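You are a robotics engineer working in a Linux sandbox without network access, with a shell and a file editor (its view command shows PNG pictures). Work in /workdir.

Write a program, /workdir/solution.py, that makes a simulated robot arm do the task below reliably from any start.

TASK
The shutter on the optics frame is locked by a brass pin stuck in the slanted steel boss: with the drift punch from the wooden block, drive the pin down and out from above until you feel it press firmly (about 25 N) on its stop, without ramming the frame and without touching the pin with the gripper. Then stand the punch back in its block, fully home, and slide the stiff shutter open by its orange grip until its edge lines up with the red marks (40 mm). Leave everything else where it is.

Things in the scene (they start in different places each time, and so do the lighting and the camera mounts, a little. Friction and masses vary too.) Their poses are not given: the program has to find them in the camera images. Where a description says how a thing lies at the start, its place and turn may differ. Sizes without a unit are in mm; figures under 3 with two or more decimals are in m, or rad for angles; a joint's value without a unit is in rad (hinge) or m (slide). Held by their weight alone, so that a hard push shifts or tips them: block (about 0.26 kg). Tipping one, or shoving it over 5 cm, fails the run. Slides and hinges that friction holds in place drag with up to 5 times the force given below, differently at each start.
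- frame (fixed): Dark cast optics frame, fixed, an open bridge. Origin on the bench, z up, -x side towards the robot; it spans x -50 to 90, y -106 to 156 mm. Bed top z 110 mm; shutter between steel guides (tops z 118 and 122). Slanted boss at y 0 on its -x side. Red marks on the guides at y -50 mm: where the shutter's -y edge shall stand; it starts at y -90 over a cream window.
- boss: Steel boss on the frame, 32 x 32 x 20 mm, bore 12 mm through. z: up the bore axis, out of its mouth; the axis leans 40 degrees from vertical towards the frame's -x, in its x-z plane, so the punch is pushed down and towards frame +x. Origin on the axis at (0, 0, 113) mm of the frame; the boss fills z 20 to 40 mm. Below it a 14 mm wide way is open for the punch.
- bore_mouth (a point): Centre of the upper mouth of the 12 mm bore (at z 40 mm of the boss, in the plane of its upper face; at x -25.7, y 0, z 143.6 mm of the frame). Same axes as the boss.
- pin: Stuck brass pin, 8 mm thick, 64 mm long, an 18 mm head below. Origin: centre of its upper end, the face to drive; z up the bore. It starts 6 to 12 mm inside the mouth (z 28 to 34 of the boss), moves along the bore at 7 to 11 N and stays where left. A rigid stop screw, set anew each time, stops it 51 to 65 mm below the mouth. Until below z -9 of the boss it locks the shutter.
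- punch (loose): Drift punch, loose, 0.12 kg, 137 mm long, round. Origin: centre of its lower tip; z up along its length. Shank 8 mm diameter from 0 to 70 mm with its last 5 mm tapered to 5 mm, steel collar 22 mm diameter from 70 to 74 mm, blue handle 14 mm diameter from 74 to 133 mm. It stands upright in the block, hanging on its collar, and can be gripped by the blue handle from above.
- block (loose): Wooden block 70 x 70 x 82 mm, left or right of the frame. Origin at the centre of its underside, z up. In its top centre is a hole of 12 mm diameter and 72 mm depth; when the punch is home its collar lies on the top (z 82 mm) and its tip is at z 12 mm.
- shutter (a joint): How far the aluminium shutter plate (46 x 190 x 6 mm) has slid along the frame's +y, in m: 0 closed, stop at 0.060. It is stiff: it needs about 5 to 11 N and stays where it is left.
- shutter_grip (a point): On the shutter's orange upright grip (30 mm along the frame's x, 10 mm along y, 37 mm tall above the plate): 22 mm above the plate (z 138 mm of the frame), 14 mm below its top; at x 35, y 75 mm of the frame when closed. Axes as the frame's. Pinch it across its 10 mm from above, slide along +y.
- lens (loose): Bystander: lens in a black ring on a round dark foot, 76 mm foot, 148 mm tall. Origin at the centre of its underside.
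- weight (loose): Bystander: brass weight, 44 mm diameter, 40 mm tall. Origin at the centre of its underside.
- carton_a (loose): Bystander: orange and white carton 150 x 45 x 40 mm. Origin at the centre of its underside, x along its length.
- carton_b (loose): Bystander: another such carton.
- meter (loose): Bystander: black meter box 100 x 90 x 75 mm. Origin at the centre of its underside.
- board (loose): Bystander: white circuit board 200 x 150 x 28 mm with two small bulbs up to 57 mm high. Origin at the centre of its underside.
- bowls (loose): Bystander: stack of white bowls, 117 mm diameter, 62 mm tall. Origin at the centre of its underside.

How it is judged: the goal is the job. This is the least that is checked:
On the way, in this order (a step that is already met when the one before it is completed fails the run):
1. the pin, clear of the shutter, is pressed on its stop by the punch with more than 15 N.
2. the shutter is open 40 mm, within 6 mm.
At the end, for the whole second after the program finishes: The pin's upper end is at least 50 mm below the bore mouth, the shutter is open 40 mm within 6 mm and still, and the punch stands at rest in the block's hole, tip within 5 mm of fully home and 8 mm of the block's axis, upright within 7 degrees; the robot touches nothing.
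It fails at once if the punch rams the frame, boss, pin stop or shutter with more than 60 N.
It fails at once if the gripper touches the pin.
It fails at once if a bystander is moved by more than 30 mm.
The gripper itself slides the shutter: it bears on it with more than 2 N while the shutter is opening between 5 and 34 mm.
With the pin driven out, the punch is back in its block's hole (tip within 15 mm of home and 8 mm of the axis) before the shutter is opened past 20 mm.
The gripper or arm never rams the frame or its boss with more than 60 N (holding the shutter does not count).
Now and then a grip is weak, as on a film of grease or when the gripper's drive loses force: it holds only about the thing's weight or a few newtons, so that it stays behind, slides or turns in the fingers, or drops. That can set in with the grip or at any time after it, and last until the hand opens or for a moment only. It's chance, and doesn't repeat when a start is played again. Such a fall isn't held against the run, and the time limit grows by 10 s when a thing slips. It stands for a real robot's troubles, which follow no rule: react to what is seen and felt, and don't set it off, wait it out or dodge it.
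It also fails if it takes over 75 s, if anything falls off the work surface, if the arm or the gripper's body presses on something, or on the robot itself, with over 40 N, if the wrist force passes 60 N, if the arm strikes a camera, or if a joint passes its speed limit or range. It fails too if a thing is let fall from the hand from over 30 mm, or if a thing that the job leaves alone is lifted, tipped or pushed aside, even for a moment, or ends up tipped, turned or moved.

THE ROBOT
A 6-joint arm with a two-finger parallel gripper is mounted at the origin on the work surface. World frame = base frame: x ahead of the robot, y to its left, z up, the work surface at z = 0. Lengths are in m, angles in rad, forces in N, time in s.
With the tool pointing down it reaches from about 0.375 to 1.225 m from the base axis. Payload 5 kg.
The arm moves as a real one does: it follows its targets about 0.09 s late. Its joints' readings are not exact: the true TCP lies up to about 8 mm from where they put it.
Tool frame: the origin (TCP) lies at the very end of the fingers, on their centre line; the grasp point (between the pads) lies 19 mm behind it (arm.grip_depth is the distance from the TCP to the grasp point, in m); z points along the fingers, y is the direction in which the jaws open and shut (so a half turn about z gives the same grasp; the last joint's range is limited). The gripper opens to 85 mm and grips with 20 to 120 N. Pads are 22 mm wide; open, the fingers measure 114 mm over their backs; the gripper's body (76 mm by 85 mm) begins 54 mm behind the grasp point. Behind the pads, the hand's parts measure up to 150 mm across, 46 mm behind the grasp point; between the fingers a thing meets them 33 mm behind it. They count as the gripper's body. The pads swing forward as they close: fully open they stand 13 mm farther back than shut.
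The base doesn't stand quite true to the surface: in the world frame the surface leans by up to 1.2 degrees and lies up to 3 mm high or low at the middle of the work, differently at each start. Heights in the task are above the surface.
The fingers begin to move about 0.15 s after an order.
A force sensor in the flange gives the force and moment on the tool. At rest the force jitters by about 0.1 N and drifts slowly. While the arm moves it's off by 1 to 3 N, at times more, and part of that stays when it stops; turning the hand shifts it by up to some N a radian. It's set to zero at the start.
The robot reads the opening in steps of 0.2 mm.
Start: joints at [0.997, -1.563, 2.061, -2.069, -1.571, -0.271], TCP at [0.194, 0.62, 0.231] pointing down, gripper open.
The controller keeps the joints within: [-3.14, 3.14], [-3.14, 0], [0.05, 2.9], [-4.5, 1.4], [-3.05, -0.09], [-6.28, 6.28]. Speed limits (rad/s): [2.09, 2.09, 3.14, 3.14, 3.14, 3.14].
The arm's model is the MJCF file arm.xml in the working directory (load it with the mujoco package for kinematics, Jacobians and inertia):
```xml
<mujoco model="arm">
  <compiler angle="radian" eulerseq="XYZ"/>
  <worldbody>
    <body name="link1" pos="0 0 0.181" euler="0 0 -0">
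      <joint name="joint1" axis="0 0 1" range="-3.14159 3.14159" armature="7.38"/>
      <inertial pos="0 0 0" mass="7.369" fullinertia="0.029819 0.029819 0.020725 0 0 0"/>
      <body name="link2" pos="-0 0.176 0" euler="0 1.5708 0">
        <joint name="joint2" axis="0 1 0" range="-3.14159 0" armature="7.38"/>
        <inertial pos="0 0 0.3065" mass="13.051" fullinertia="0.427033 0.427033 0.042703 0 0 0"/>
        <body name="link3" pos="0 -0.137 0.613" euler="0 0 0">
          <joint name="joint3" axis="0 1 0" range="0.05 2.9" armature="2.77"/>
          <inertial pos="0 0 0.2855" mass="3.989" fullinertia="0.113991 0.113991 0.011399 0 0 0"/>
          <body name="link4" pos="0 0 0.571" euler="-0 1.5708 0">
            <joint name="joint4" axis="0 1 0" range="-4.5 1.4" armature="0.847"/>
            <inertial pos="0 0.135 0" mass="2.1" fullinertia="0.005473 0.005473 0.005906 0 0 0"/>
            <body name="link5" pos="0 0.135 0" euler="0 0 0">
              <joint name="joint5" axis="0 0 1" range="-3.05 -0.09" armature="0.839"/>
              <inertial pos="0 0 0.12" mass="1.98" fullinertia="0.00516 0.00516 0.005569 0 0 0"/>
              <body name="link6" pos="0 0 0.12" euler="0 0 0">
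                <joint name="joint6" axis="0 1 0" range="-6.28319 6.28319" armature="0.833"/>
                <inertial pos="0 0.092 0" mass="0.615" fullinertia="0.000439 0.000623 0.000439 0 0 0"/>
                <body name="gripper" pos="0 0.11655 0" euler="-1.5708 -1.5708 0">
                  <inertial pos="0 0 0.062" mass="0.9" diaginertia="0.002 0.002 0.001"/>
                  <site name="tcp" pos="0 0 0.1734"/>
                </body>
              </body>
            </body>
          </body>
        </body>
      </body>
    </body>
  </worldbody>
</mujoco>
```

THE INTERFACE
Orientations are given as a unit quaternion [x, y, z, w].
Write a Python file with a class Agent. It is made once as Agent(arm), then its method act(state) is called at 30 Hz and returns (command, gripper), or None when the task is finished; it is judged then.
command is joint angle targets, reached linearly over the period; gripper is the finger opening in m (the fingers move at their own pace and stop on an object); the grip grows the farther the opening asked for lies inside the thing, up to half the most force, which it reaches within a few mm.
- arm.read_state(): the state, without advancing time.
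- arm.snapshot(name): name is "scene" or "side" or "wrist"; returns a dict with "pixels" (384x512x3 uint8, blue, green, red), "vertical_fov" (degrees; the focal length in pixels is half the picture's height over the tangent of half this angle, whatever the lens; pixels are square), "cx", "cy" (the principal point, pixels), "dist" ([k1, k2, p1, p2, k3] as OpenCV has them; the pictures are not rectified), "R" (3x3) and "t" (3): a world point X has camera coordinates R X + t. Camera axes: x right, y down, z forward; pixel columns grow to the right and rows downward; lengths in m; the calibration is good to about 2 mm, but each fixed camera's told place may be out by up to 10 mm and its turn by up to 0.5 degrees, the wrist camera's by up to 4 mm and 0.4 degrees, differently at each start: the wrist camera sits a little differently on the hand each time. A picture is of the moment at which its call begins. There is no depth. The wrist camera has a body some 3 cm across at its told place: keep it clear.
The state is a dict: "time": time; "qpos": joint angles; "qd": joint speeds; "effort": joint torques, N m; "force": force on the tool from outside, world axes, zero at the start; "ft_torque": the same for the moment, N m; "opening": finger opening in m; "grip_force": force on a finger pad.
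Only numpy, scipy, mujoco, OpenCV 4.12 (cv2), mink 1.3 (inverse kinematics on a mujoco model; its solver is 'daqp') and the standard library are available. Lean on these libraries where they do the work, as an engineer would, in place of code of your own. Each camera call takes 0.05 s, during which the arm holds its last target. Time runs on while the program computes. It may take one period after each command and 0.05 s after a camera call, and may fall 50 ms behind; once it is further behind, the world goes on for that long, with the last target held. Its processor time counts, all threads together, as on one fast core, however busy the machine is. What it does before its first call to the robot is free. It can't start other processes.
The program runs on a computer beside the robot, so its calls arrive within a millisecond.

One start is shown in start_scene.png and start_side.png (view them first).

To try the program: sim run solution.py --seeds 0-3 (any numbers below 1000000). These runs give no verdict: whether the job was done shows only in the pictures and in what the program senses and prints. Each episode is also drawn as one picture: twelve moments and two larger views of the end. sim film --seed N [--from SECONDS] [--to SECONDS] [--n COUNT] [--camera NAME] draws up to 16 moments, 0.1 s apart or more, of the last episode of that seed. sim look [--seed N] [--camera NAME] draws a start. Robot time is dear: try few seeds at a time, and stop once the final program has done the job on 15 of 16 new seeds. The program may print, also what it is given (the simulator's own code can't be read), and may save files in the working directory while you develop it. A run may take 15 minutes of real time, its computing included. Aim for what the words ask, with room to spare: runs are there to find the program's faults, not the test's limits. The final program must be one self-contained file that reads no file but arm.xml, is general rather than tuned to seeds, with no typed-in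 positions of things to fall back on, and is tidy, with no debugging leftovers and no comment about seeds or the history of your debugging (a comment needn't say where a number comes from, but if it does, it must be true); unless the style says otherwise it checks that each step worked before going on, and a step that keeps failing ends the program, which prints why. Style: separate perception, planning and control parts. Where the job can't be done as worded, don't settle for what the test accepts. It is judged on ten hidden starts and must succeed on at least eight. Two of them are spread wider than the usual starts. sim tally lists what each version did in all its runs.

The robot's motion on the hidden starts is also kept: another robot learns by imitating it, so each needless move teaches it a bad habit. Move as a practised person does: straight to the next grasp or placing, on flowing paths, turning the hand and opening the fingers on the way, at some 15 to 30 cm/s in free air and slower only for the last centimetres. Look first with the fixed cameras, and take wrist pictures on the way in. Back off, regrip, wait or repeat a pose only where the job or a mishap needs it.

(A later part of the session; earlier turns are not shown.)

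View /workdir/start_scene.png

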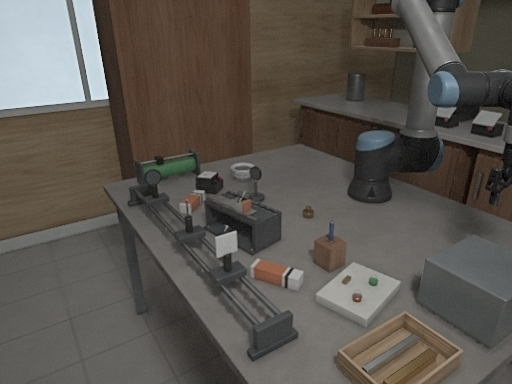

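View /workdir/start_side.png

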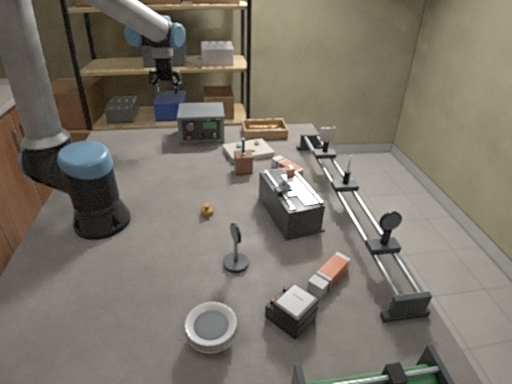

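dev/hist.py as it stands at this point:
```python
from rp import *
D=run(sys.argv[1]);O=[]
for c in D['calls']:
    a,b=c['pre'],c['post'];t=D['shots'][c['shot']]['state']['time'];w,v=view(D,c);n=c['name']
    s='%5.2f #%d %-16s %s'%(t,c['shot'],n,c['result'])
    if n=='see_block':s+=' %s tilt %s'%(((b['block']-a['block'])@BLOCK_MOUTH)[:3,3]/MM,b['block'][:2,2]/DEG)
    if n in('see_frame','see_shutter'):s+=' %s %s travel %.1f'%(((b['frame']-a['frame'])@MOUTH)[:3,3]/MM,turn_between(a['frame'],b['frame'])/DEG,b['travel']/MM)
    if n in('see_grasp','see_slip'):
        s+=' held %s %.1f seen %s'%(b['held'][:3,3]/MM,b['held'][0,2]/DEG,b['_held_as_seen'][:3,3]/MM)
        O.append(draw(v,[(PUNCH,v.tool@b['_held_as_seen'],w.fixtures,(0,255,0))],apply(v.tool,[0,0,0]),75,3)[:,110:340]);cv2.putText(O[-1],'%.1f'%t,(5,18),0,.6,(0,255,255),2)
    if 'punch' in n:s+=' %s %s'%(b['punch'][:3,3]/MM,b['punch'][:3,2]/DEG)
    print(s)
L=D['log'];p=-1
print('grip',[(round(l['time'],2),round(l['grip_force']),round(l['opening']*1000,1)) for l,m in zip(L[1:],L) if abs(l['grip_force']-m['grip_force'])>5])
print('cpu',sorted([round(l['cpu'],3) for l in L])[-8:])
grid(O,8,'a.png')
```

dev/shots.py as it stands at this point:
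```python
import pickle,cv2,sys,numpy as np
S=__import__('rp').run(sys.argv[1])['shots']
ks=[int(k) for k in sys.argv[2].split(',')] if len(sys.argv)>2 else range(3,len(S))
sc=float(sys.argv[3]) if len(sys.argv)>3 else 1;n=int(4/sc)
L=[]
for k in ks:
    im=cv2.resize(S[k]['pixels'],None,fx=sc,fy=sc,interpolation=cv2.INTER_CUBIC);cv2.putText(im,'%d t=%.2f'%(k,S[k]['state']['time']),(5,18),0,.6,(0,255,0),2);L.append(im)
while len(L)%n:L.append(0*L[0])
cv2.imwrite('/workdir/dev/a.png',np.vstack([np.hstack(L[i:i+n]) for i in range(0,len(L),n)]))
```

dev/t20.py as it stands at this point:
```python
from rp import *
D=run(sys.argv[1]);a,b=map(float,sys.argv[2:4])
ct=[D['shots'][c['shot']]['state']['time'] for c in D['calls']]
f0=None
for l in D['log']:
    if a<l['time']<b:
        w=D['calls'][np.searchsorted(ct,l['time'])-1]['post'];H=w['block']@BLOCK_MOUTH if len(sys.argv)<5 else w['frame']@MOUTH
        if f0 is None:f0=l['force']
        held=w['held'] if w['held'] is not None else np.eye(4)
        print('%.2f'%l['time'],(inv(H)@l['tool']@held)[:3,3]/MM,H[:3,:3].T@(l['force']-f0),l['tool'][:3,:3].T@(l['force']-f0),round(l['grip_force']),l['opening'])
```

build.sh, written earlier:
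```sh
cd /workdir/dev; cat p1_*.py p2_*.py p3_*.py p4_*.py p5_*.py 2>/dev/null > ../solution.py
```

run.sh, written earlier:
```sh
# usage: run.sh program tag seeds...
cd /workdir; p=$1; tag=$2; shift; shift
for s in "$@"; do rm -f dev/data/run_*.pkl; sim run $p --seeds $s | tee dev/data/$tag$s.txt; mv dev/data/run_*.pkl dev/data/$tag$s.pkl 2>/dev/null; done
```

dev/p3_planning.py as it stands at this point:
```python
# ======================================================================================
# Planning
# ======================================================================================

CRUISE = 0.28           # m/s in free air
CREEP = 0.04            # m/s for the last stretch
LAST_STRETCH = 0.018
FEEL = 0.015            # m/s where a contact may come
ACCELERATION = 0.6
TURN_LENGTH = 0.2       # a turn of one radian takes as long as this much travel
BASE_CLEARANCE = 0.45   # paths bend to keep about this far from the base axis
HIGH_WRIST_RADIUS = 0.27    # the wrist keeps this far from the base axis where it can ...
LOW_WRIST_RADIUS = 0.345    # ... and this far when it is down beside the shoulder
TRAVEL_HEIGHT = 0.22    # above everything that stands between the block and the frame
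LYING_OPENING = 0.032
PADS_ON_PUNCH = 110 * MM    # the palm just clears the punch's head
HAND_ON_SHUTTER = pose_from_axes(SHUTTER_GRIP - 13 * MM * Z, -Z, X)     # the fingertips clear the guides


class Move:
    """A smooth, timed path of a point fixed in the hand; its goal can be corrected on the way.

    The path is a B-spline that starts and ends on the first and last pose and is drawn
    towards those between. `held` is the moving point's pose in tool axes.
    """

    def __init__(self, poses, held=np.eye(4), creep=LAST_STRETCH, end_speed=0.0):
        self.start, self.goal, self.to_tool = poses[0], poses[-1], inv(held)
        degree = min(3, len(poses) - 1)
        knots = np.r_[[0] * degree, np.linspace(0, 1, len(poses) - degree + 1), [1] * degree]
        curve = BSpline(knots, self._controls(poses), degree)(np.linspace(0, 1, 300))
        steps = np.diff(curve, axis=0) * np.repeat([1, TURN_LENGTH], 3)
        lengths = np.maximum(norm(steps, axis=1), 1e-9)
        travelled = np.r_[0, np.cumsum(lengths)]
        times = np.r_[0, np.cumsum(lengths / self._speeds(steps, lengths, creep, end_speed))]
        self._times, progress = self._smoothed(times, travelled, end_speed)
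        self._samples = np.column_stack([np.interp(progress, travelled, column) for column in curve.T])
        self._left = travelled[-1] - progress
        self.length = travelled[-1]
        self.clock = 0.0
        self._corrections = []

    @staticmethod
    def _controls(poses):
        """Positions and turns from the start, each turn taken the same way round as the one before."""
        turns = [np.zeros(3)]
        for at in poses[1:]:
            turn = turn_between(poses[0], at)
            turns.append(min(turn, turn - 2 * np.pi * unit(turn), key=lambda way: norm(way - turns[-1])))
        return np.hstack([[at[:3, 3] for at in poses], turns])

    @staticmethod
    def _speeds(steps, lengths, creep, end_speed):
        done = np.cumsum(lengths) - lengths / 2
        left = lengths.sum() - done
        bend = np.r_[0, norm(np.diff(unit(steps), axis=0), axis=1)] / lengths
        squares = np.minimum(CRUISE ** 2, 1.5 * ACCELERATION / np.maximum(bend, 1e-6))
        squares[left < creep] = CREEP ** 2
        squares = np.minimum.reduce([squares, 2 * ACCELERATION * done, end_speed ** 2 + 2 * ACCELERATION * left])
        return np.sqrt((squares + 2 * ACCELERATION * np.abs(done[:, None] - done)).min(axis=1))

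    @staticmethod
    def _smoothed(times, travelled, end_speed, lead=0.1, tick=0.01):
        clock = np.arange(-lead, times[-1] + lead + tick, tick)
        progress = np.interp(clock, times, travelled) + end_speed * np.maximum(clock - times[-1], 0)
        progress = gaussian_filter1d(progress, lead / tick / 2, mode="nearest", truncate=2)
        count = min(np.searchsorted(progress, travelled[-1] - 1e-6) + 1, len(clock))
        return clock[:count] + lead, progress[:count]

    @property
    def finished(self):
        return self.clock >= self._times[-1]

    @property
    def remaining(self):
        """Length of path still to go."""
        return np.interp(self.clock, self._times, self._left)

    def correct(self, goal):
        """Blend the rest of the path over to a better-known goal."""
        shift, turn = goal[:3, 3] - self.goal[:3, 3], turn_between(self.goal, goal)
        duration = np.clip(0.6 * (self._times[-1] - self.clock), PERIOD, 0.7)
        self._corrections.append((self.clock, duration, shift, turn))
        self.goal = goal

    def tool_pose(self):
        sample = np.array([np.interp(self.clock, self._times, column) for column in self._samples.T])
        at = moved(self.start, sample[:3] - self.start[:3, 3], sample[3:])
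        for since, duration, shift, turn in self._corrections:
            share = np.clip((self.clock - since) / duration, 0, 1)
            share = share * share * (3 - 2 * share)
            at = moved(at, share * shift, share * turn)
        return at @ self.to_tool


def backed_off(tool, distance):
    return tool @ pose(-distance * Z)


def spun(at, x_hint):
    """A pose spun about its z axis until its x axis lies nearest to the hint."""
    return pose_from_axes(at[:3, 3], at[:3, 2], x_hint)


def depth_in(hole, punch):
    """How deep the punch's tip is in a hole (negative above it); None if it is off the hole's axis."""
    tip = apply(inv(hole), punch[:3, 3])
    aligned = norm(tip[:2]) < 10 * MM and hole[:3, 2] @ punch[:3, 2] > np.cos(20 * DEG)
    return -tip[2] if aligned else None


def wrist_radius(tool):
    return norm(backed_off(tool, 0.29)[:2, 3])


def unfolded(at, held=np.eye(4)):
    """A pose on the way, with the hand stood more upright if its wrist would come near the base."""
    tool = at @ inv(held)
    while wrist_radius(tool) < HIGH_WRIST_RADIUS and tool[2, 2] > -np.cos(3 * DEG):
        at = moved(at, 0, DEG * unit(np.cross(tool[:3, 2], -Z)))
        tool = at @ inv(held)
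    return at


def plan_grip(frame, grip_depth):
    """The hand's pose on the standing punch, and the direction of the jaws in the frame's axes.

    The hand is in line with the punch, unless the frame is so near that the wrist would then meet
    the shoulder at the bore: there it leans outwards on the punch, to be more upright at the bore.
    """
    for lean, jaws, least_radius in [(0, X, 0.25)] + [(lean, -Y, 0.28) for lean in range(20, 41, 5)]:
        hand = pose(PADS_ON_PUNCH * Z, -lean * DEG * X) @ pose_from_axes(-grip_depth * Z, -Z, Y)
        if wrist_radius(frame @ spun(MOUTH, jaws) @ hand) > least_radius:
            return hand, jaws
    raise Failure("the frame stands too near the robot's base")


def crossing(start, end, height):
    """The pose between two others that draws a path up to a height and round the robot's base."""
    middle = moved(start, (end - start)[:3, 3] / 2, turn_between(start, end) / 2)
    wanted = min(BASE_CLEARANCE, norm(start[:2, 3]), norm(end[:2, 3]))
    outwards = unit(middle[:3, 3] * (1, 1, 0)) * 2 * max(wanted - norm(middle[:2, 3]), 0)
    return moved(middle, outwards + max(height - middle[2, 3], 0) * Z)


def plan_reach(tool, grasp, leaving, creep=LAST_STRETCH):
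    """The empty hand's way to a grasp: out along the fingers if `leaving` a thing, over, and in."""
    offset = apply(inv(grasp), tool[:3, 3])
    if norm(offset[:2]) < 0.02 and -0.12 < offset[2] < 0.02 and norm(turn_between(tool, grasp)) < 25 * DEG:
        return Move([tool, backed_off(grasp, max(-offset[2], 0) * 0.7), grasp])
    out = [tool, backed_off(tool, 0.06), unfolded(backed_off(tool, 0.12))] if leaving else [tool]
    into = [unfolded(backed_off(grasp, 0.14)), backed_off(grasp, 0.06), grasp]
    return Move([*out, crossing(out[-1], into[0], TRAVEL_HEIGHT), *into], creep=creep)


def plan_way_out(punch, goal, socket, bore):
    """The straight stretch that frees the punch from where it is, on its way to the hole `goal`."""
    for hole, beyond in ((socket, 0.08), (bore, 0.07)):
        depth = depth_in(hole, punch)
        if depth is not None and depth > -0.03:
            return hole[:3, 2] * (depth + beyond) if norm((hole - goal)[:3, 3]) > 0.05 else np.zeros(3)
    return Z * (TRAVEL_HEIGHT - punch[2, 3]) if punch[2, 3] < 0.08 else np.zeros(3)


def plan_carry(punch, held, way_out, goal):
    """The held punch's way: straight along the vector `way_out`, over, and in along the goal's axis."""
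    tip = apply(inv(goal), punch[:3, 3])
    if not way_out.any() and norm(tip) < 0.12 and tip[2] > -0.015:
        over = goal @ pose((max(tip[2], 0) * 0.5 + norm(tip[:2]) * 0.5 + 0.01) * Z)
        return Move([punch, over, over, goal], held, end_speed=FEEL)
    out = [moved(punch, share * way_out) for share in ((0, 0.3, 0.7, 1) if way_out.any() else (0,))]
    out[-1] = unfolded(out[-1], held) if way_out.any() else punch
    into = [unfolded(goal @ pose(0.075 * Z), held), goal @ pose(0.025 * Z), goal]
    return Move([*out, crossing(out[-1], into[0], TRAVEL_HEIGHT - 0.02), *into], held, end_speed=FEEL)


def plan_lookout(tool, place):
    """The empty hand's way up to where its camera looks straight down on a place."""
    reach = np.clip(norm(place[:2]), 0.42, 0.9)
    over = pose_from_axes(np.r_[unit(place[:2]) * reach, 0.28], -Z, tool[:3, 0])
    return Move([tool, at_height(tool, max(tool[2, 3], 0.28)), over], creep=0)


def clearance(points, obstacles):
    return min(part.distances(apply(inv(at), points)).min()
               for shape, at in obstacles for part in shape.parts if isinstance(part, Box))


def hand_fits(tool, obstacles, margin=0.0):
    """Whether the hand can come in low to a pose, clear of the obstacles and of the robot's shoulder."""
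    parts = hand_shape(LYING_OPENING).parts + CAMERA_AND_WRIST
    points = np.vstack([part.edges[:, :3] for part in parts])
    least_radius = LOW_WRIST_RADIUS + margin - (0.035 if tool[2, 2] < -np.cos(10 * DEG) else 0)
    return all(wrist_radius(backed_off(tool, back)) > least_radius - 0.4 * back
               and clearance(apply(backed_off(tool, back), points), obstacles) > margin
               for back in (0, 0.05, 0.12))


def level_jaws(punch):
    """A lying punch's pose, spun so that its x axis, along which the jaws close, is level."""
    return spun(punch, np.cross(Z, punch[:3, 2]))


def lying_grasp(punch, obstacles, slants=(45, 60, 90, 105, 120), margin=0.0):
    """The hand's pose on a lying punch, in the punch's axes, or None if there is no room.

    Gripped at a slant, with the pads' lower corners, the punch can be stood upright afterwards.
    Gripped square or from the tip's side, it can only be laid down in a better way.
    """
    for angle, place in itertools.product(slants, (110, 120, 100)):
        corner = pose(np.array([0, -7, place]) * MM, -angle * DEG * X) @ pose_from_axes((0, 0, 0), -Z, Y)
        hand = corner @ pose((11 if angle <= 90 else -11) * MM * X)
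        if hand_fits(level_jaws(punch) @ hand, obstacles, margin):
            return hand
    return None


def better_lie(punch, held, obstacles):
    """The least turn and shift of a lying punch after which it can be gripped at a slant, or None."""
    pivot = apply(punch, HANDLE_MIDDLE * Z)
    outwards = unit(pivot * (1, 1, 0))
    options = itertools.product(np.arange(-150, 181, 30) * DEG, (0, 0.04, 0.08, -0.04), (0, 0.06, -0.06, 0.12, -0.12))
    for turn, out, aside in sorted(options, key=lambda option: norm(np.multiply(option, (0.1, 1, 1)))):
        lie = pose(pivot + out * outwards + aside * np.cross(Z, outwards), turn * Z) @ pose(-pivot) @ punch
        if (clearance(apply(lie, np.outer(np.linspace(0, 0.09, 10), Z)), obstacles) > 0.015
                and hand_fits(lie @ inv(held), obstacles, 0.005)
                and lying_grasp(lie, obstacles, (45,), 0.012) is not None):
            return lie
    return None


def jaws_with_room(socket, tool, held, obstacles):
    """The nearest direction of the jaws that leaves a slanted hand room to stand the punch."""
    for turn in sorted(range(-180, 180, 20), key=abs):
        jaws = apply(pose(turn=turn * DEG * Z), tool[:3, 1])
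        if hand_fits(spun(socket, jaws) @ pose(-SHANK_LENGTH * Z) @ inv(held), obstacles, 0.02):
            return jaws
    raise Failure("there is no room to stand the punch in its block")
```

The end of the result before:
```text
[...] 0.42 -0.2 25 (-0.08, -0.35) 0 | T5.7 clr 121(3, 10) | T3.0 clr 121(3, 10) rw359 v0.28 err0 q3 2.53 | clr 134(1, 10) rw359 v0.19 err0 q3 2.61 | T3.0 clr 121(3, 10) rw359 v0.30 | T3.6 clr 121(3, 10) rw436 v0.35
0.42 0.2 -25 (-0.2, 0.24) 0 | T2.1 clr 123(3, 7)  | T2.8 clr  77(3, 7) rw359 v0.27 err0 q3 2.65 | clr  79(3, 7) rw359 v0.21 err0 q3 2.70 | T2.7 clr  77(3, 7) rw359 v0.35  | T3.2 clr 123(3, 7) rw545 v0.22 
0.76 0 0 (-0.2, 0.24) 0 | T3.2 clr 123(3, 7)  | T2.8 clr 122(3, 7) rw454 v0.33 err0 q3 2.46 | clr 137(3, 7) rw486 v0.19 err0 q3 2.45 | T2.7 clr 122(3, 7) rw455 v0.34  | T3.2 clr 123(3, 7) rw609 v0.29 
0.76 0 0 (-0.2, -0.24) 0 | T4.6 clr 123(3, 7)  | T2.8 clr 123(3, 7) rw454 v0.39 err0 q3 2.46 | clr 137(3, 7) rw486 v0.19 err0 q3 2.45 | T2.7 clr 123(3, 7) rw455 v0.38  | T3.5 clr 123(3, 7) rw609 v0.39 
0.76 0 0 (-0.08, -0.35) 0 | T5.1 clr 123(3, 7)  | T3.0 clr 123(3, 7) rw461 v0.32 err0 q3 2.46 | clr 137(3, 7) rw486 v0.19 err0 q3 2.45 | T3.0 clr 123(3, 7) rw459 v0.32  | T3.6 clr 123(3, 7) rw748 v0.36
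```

```bash
cd /workdir/dev; sed -i 's/\[(0, X, 0.25)\]/[(0, X, 0.26)]/' p3_planning.py; cd ..; sh dev/build.sh; cd dev; sh run.sh dev/logged.py n 101 1; python hist.py n1;  python hist.py n101; python shots.py n101 3,4,5,6,7,8,9,10,11,12,13,14
```

View /workdir/dev/a.png

```text
seed 101: ran (24.44 s, 0.11 s of it while the program computed)
  peaks (forces smoothed over 0.04 s; joint_speed as a share of its limit): {'wrist_N': 32.02, 'joint_speed': 0.43}
  printed:
      5.5 s  Punch gripped.
     12.0 s  Pin 54.8 mm deep, pressed with 24.9 N after a drag of 8.3 N.
     17.1 s  Punch 70.5 mm deep in its block.
     23.1 s  Shutter open 40.9 mm.
     23.1 s  Done.
seed 101 drawn, picture: /workdir/pics/film_99_101.png
1 run
seed 1: ran (22.21 s, 0.11 s of it while the program computed)
  peaks (forces smoothed over 0.04 s; joint_speed as a share of its limit): {'wrist_N': 31.28, 'joint_speed': 0.57}
  printed:
      3.4 s  Punch gripped.
     10.1 s  Pin 55.4 mm deep, pressed with 25.8 N after a drag of 9.3 N.
     15.2 s  Punch 70.1 mm deep in its block.
     20.9 s  Shutter open 39.3 mm.
     20.9 s  Done.
seed 1 drawn, picture: /workdir/pics/film_100_1.png
1 run
 2.02 #3 see_block        True [-1.9  0.5  6.5] tilt [ 0.1 -0.1]
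 2.61 #4 see_block        True [ 0.8 -0.7  0.4] tilt [ 0.1 -0.1]
 3.39 #5 see_grasp        None held [37.6  0.  84.8] -19.6 seen [37.6  0.2 85. ]
 4.08 #6 see_slip         False held [37.6  0.  84.8] -19.6 seen [37.6  0.2 85. ]
 5.26 #7 see_slip         False held [37.6  0.  84.8] -19.6 seen [37.6  0.2 85. ]
 5.26 #7 see_frame        True [-0.4 -1.4  0.6] [-0.3  0.9  0.2] travel 0.0
 5.91 #8 see_slip         False held [37.6  0.  84.8] -19.6 seen [37.6  0.2 85. ]
 5.91 #8 see_frame        True [ 0.5 -2.2  0.4] [-0.2  0.1  0. ] travel 0.0
10.06 #9 see_slip         False held [37.6  0.  84.8] -19.6 seen [37.6  0.2 85. ]
10.64 #10 see_slip         False held [37.6  0.  84.8] -19.6 seen [37.6  0.2 85. ]
11.93 #11 see_slip         False held [37.6  0.  84.8] -19.6 seen [37.6  0.2 85. ]
11.93 #11 see_block        True [ 1.5 -2.   0. ] tilt [ 0.1 -0.1]
12.51 #12 see_slip         False held [37.6  0.  84.8] -19.6 seen [37.6  0.2 85. ]
12.51 #12 see_block        True [-1.2  2.2 -0.1] tilt [ 0.1 -0.1]
15.99 #13 see_punch_in_block True [374.1 350.1  18.9] [ 0.1 -0.1 57.3]
17.01 #14 see_frame        True [1.4 2.8 1.1] [0.1 0.8 0. ] travel 0.0
17.36 #15 see_frame        True [ 0.3 -1.3 -0.1] [ 0.2 -0.4  0. ] travel 0.0
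19.38 #16 see_shutter      True [ 0.1  0.1 -0.2] [-0.1  0.3 -0.1] travel 27.4
20.86 #17 see_shutter      True [ 0.2  0.4 -1. ] [-0.  -0.1  0.1] travel 39.3
grip [(3.36, 58, 12.6), (15.39, 4, 14.0), (18.48, 25, 9.3), (18.51, 63, 8.9), (19.93, 3, 10.3)]
cpu [0.059, 0.06, 0.066, 0.068, 0.072, 0.08, 0.098, 0.186]
 4.12 #3 see_block        True [6.5 8.3 0.5] tilt [-0.5  0.4]
 4.71 #4 see_block        True [-1.2 -1.6 -1. ] tilt [-0.6  0.5]
 5.49 #5 see_grasp        None held [46.5 -0.  81.1] -24.2 seen [44.   0.2 80.1]
 6.17 #6 see_slip         False held [46.5 -0.  81.1] -24.2 seen [44.   0.2 80.1]
 7.29 #7 see_slip         False held [46.5 -0.  81.1] -24.2 seen [44.   0.2 80.1]
 7.29 #7 see_frame        True [1.5 5.  3.9] [-1. -0.  1.] travel 0.0
 7.94 #8 see_slip         False held [46.5 -0.  81.1] -24.2 seen [44.   0.2 80.1]
 7.94 #8 see_frame        True [-0.3  2.6 -1. ] [-0.1 -2.2 -0.1] travel 0.0
11.96 #9 see_slip         False held [46.5 -0.  81.1] -24.2 seen [44.   0.2 80.1]
12.54 #10 see_slip         False held [46.5 -0.  81.1] -24.2 seen [44.   0.2 80.1]
13.76 #11 see_slip         False held [46.5 -0.  81.1] -24.2 seen [44.   0.2 80.1]
13.76 #11 see_block        True [0.5 0.7 0.2] tilt [-0.7  0.7]
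14.38 #12 see_slip         False held [46.5 -0.  81.1] -24.2 seen [44.   0.2 80.1]
14.38 #12 see_block        True [-0.5 -0.8  0.1] tilt [-0.7  0.7]
17.86 #13 see_punch_in_block True [ 351.3 -269.3   11.8] [-0.7  0.7 57.3]
19.24 #14 see_frame        True [ 1.5 -1.3  1.4] [ 0.5  0.6 -0.2] travel 0.0
19.62 #15 see_frame        True [1.2 2.1 0.9] [0.  0.1 0. ] travel 0.0
21.61 #16 see_shutter      True [-0.3  0.3 -0.9] [ 0.   0.1 -0. ] travel 26.9
23.09 #17 see_shutter      True [ 0.3 -0.6 -0.8] [-0.1  0.   0.1] travel 40.9
grip [(5.46, 58, 12.6), (17.26, 4, 14.0), (20.71, 25, 9.3), (20.74, 63, 8.9), (22.16, 4, 10.3)]
cpu [0.065, 0.066, 0.067, 0.073, 0.08, 0.09, 0.095, 0.184]
```

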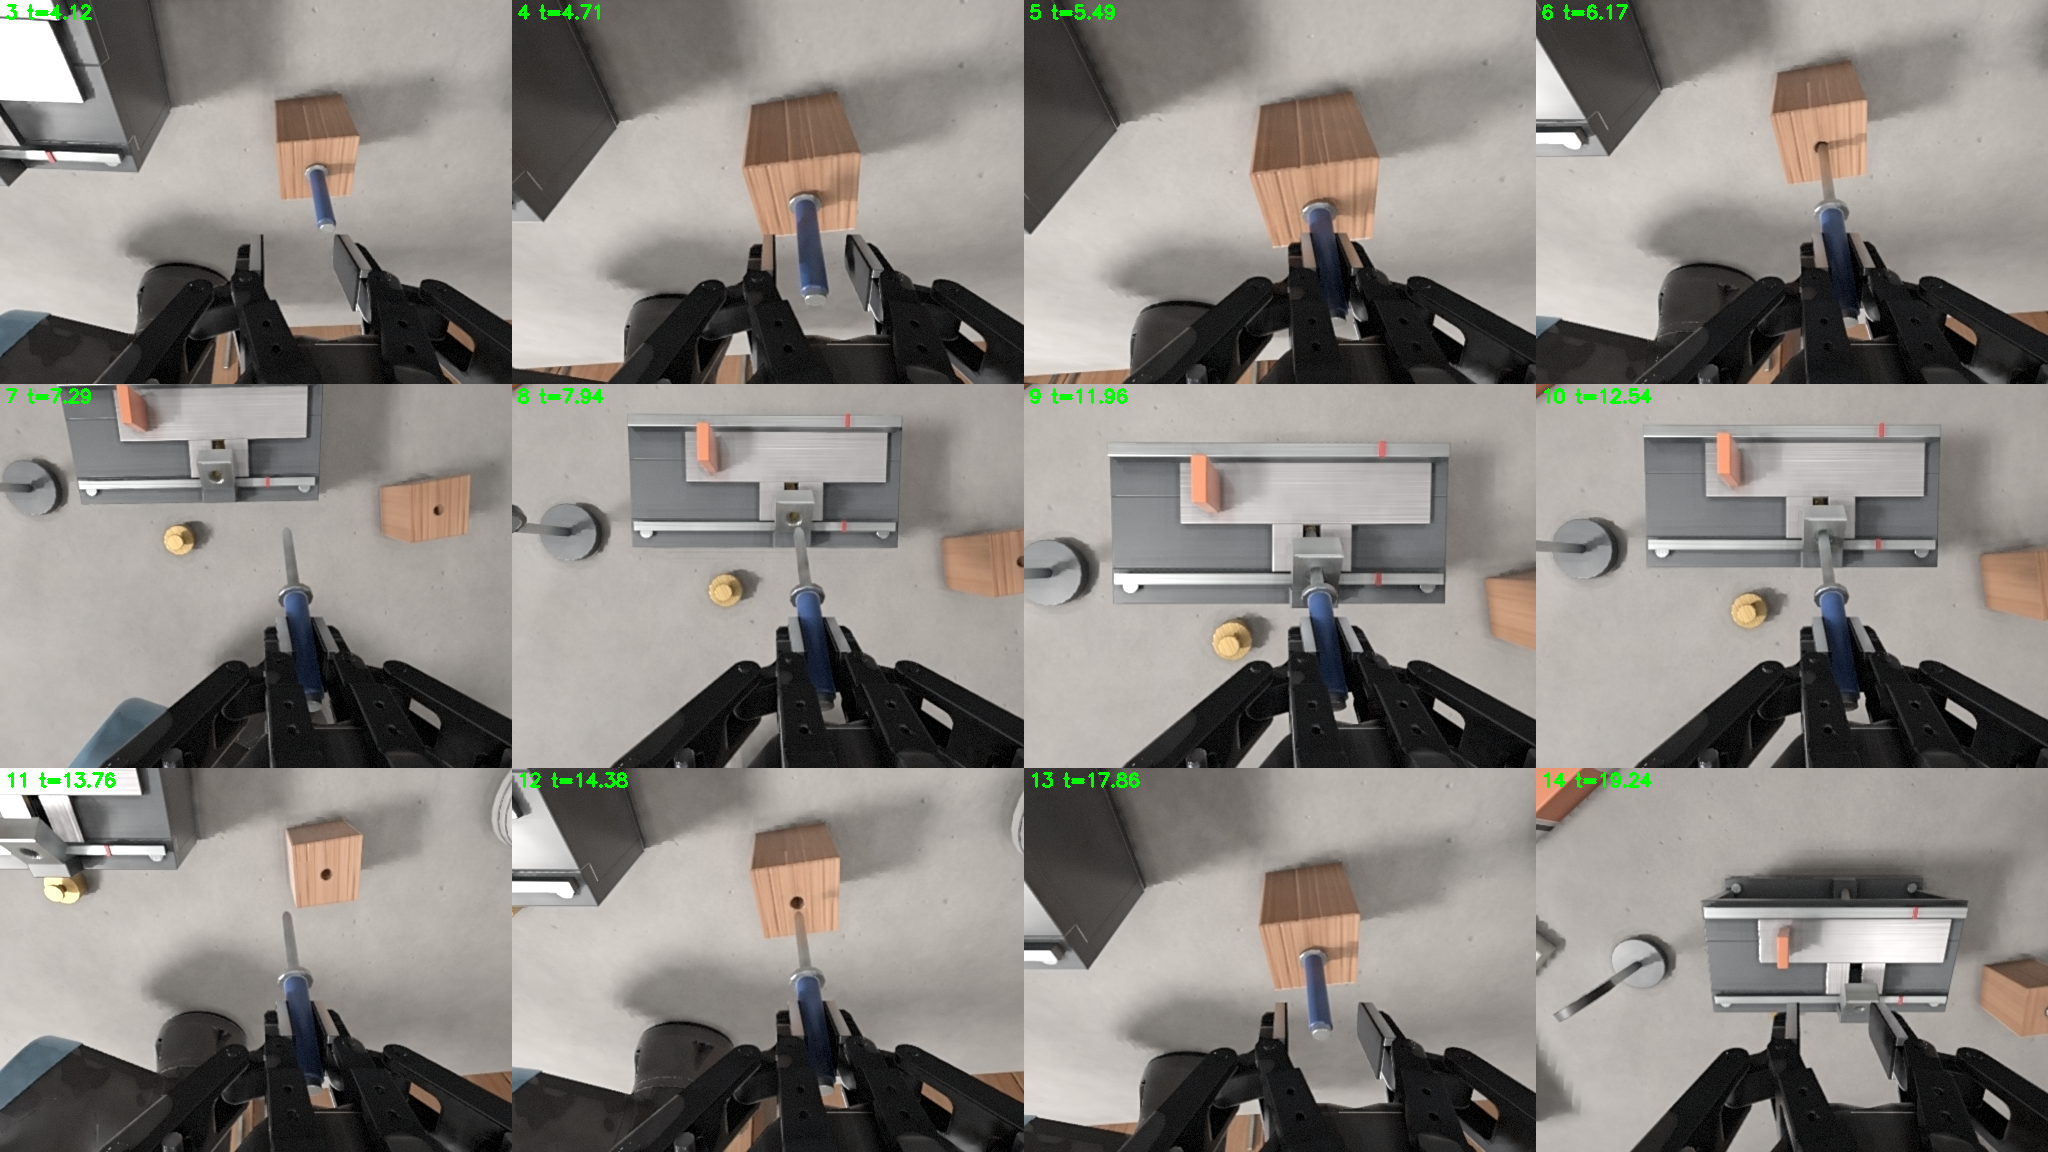

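```bash
cd /workdir/dev; python t20.py n101 8.3 12.8 b | awk 'NR%6==1'; python t20.py n101 14.8 17.2 | awk 'NR%8==1'; echo '{"after":"Pin","delay":0.15,"dur":0.8,"open":0.03}' > inject.json; sh run.sh dev/inject.py d 102
```

```text
8.32 [-0.3  0.1  4.7] [0. 0. 0.] [0. 0. 0.] 58 0.012582
8.53 [-0.2  0.   1.7] [-0.4  0.3  0.1] [-0.5 -0.3  0.1] 58 0.012582
8.72 [-0.1  0.  -1.3] [-0.3 -0.2  0.5] [-0.5  0.2 -0.3] 58 0.012582
8.93 [-0.2  0.  -4.3] [-0.1  0.3  1. ] [-0.5 -0.3 -0.8] 58 0.012582
9.12 [-0.1 -0.  -8.7] [-0.5  1.  10. ] [-4.7 -1.  -8.8] 59 0.012582
9.32 [  0.1  -0.  -14.5] [-2.2  1.3  8.8] [-5.7 -1.3 -7. ] 59 0.012582
9.53 [ -0.    0.  -20.5] [-1.   0.4  9.4] [-4.9 -0.4 -8.1] 59 0.012582
9.72 [ -0.1   0.  -26.5] [-0.4  0.8  9.4] [-4.3 -0.8 -8.3] 59 0.012582
9.93 [ -0.1   0.1 -32.5] [-0.4  0.1  9.8] [-4.5 -0.1 -8.8] 59 0.012582
10.12 [ -0.1   0.1 -38.5] [-1.8  0.4  9.2] [-5.5 -0.4 -7.6] 59 0.012582
10.32 [ -0.2   0.1 -43.8] [-1.   0.7  8.9] [-4.7 -0.7 -7.7] 59 0.012582
10.53 [ -0.2   0.1 -46.9] [-1.2  0.4  9.1] [-4.9 -0.4 -7.7] 59 0.012582
10.72 [ -0.2   0.1 -48.6] [-1.6  0.6  8.7] [-5.2 -0.6 -7.2] 59 0.012582
10.93 [ -0.3   0.1 -50.1] [-1.5  0.6  8.8] [-5.  -0.6 -7.4] 59 0.012582
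11.12 [ -0.3   0.1 -51.5] [-1.1  0.3  8.7] [-4.7 -0.3 -7.4] 59 0.012582
11.32 [ -0.3   0.1 -53. ] [-1.9  0.3  9.2] [-5.6 -0.3 -7.5] 59 0.012582
11.53 [ -0.3   0.1 -54.3] [-1.6  0.6  9.4] [-5.4 -0.6 -7.8] 59 0.012582
11.72 [  0.   -0.  -54.9] [-2.5  0.1 30.2] [-15.   -0.  -26.3] 61 0.012582
11.93 [ -0.2   0.  -54.8] [-2.1  0.4 25.8] [-12.8  -0.4 -22.5] 61 0.012582
12.18 [ -0.5   0.2 -54.2] [-0.4 -0.2 -0.2] [-0.3  0.2  0.3] 58 0.012582
12.38 [ -1.    0.3 -40.9] [-0.   0.6 -2.4] [ 1.  -0.6  2.2] 58 0.012582
12.62 [-0.3  0.   7.7] [ 0.8 -0.4 -2.1] [1.6 0.4 1.5] 58 0.012582
14.82 [-0.1  0.1  3.7] [0. 0. 0.] [0. 0. 0.] 58 0.012582
15.09 [-0.   0.1 -0.3] [ 1.3 -0.8  0.4] [ 1.1  0.6 -1. ] 58 0.012582
15.36 [-0.   0.1 -4.3] [ 0.5 -0.4 -0.5] [0.7 0.3 0.2] 58 0.012582
15.62 [  0.   -0.  -16.1] [ 0.3  0.1 -1.1] [ 0.7 -0.2  0.9] 58 0.012582
15.89 [ -0.    0.  -34.7] [ 0.  -1.6 -0.6] [0.5 1.5 0.5] 58 0.012582
16.16 [ -0.1   0.1 -52.6] [-0.1 -0.6 -0.2] [0.1 0.6 0.1] 58 0.012582
16.43 [ -0.1   0.1 -62.8] [ 0.8 -0.3 -1. ] [1.1 0.1 0.6] 58 0.012582
16.69 [ -0.    0.1 -66.7] [ 1.1 -0.4 -0.3] [ 1.1  0.2 -0.1] 58 0.012582
16.96 [ -0.    0.1 -69.4] [ 0.7 -0.6 -0.3] [ 0.9  0.5 -0. ] 58 0.012582
seed 102: ran (33.15 s, 0.12 s of it while the program computed)
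  peaks (forces smoothed over 0.04 s; joint_speed as a share of its limit): {'wrist_N': 32.9, 'joint_speed': 0.64}
  printed:
      3.4 s  Punch gripped.
     10.8 s  Pin 60.0 mm deep, pressed with 25.0 N after a drag of 8.8 N.
     11.3 s  Mishap: the grip went weak.
     12.2 s  Mishap: the fingers closed on nothing.
     12.6 s  Punch found: bore.
     15.8 s  Punch gripped.
     16.2 s  Mishap: the grip went weak.
     17.4 s  Pin 60.3 mm deep, pressed with 22.9 N after a drag of -2.1 N.
     17.7 s  Mishap: the grip is not to be trusted for the way back.
     18.5 s  Punch gripped.
     25.6 s  Punch 73.0 mm deep in its block.
     31.8 s  Shutter open 40.7 mm.
     31.8 s  Done.
seed 102 drawn, picture: /workdir/pics/film_101_102.png
1 run
```

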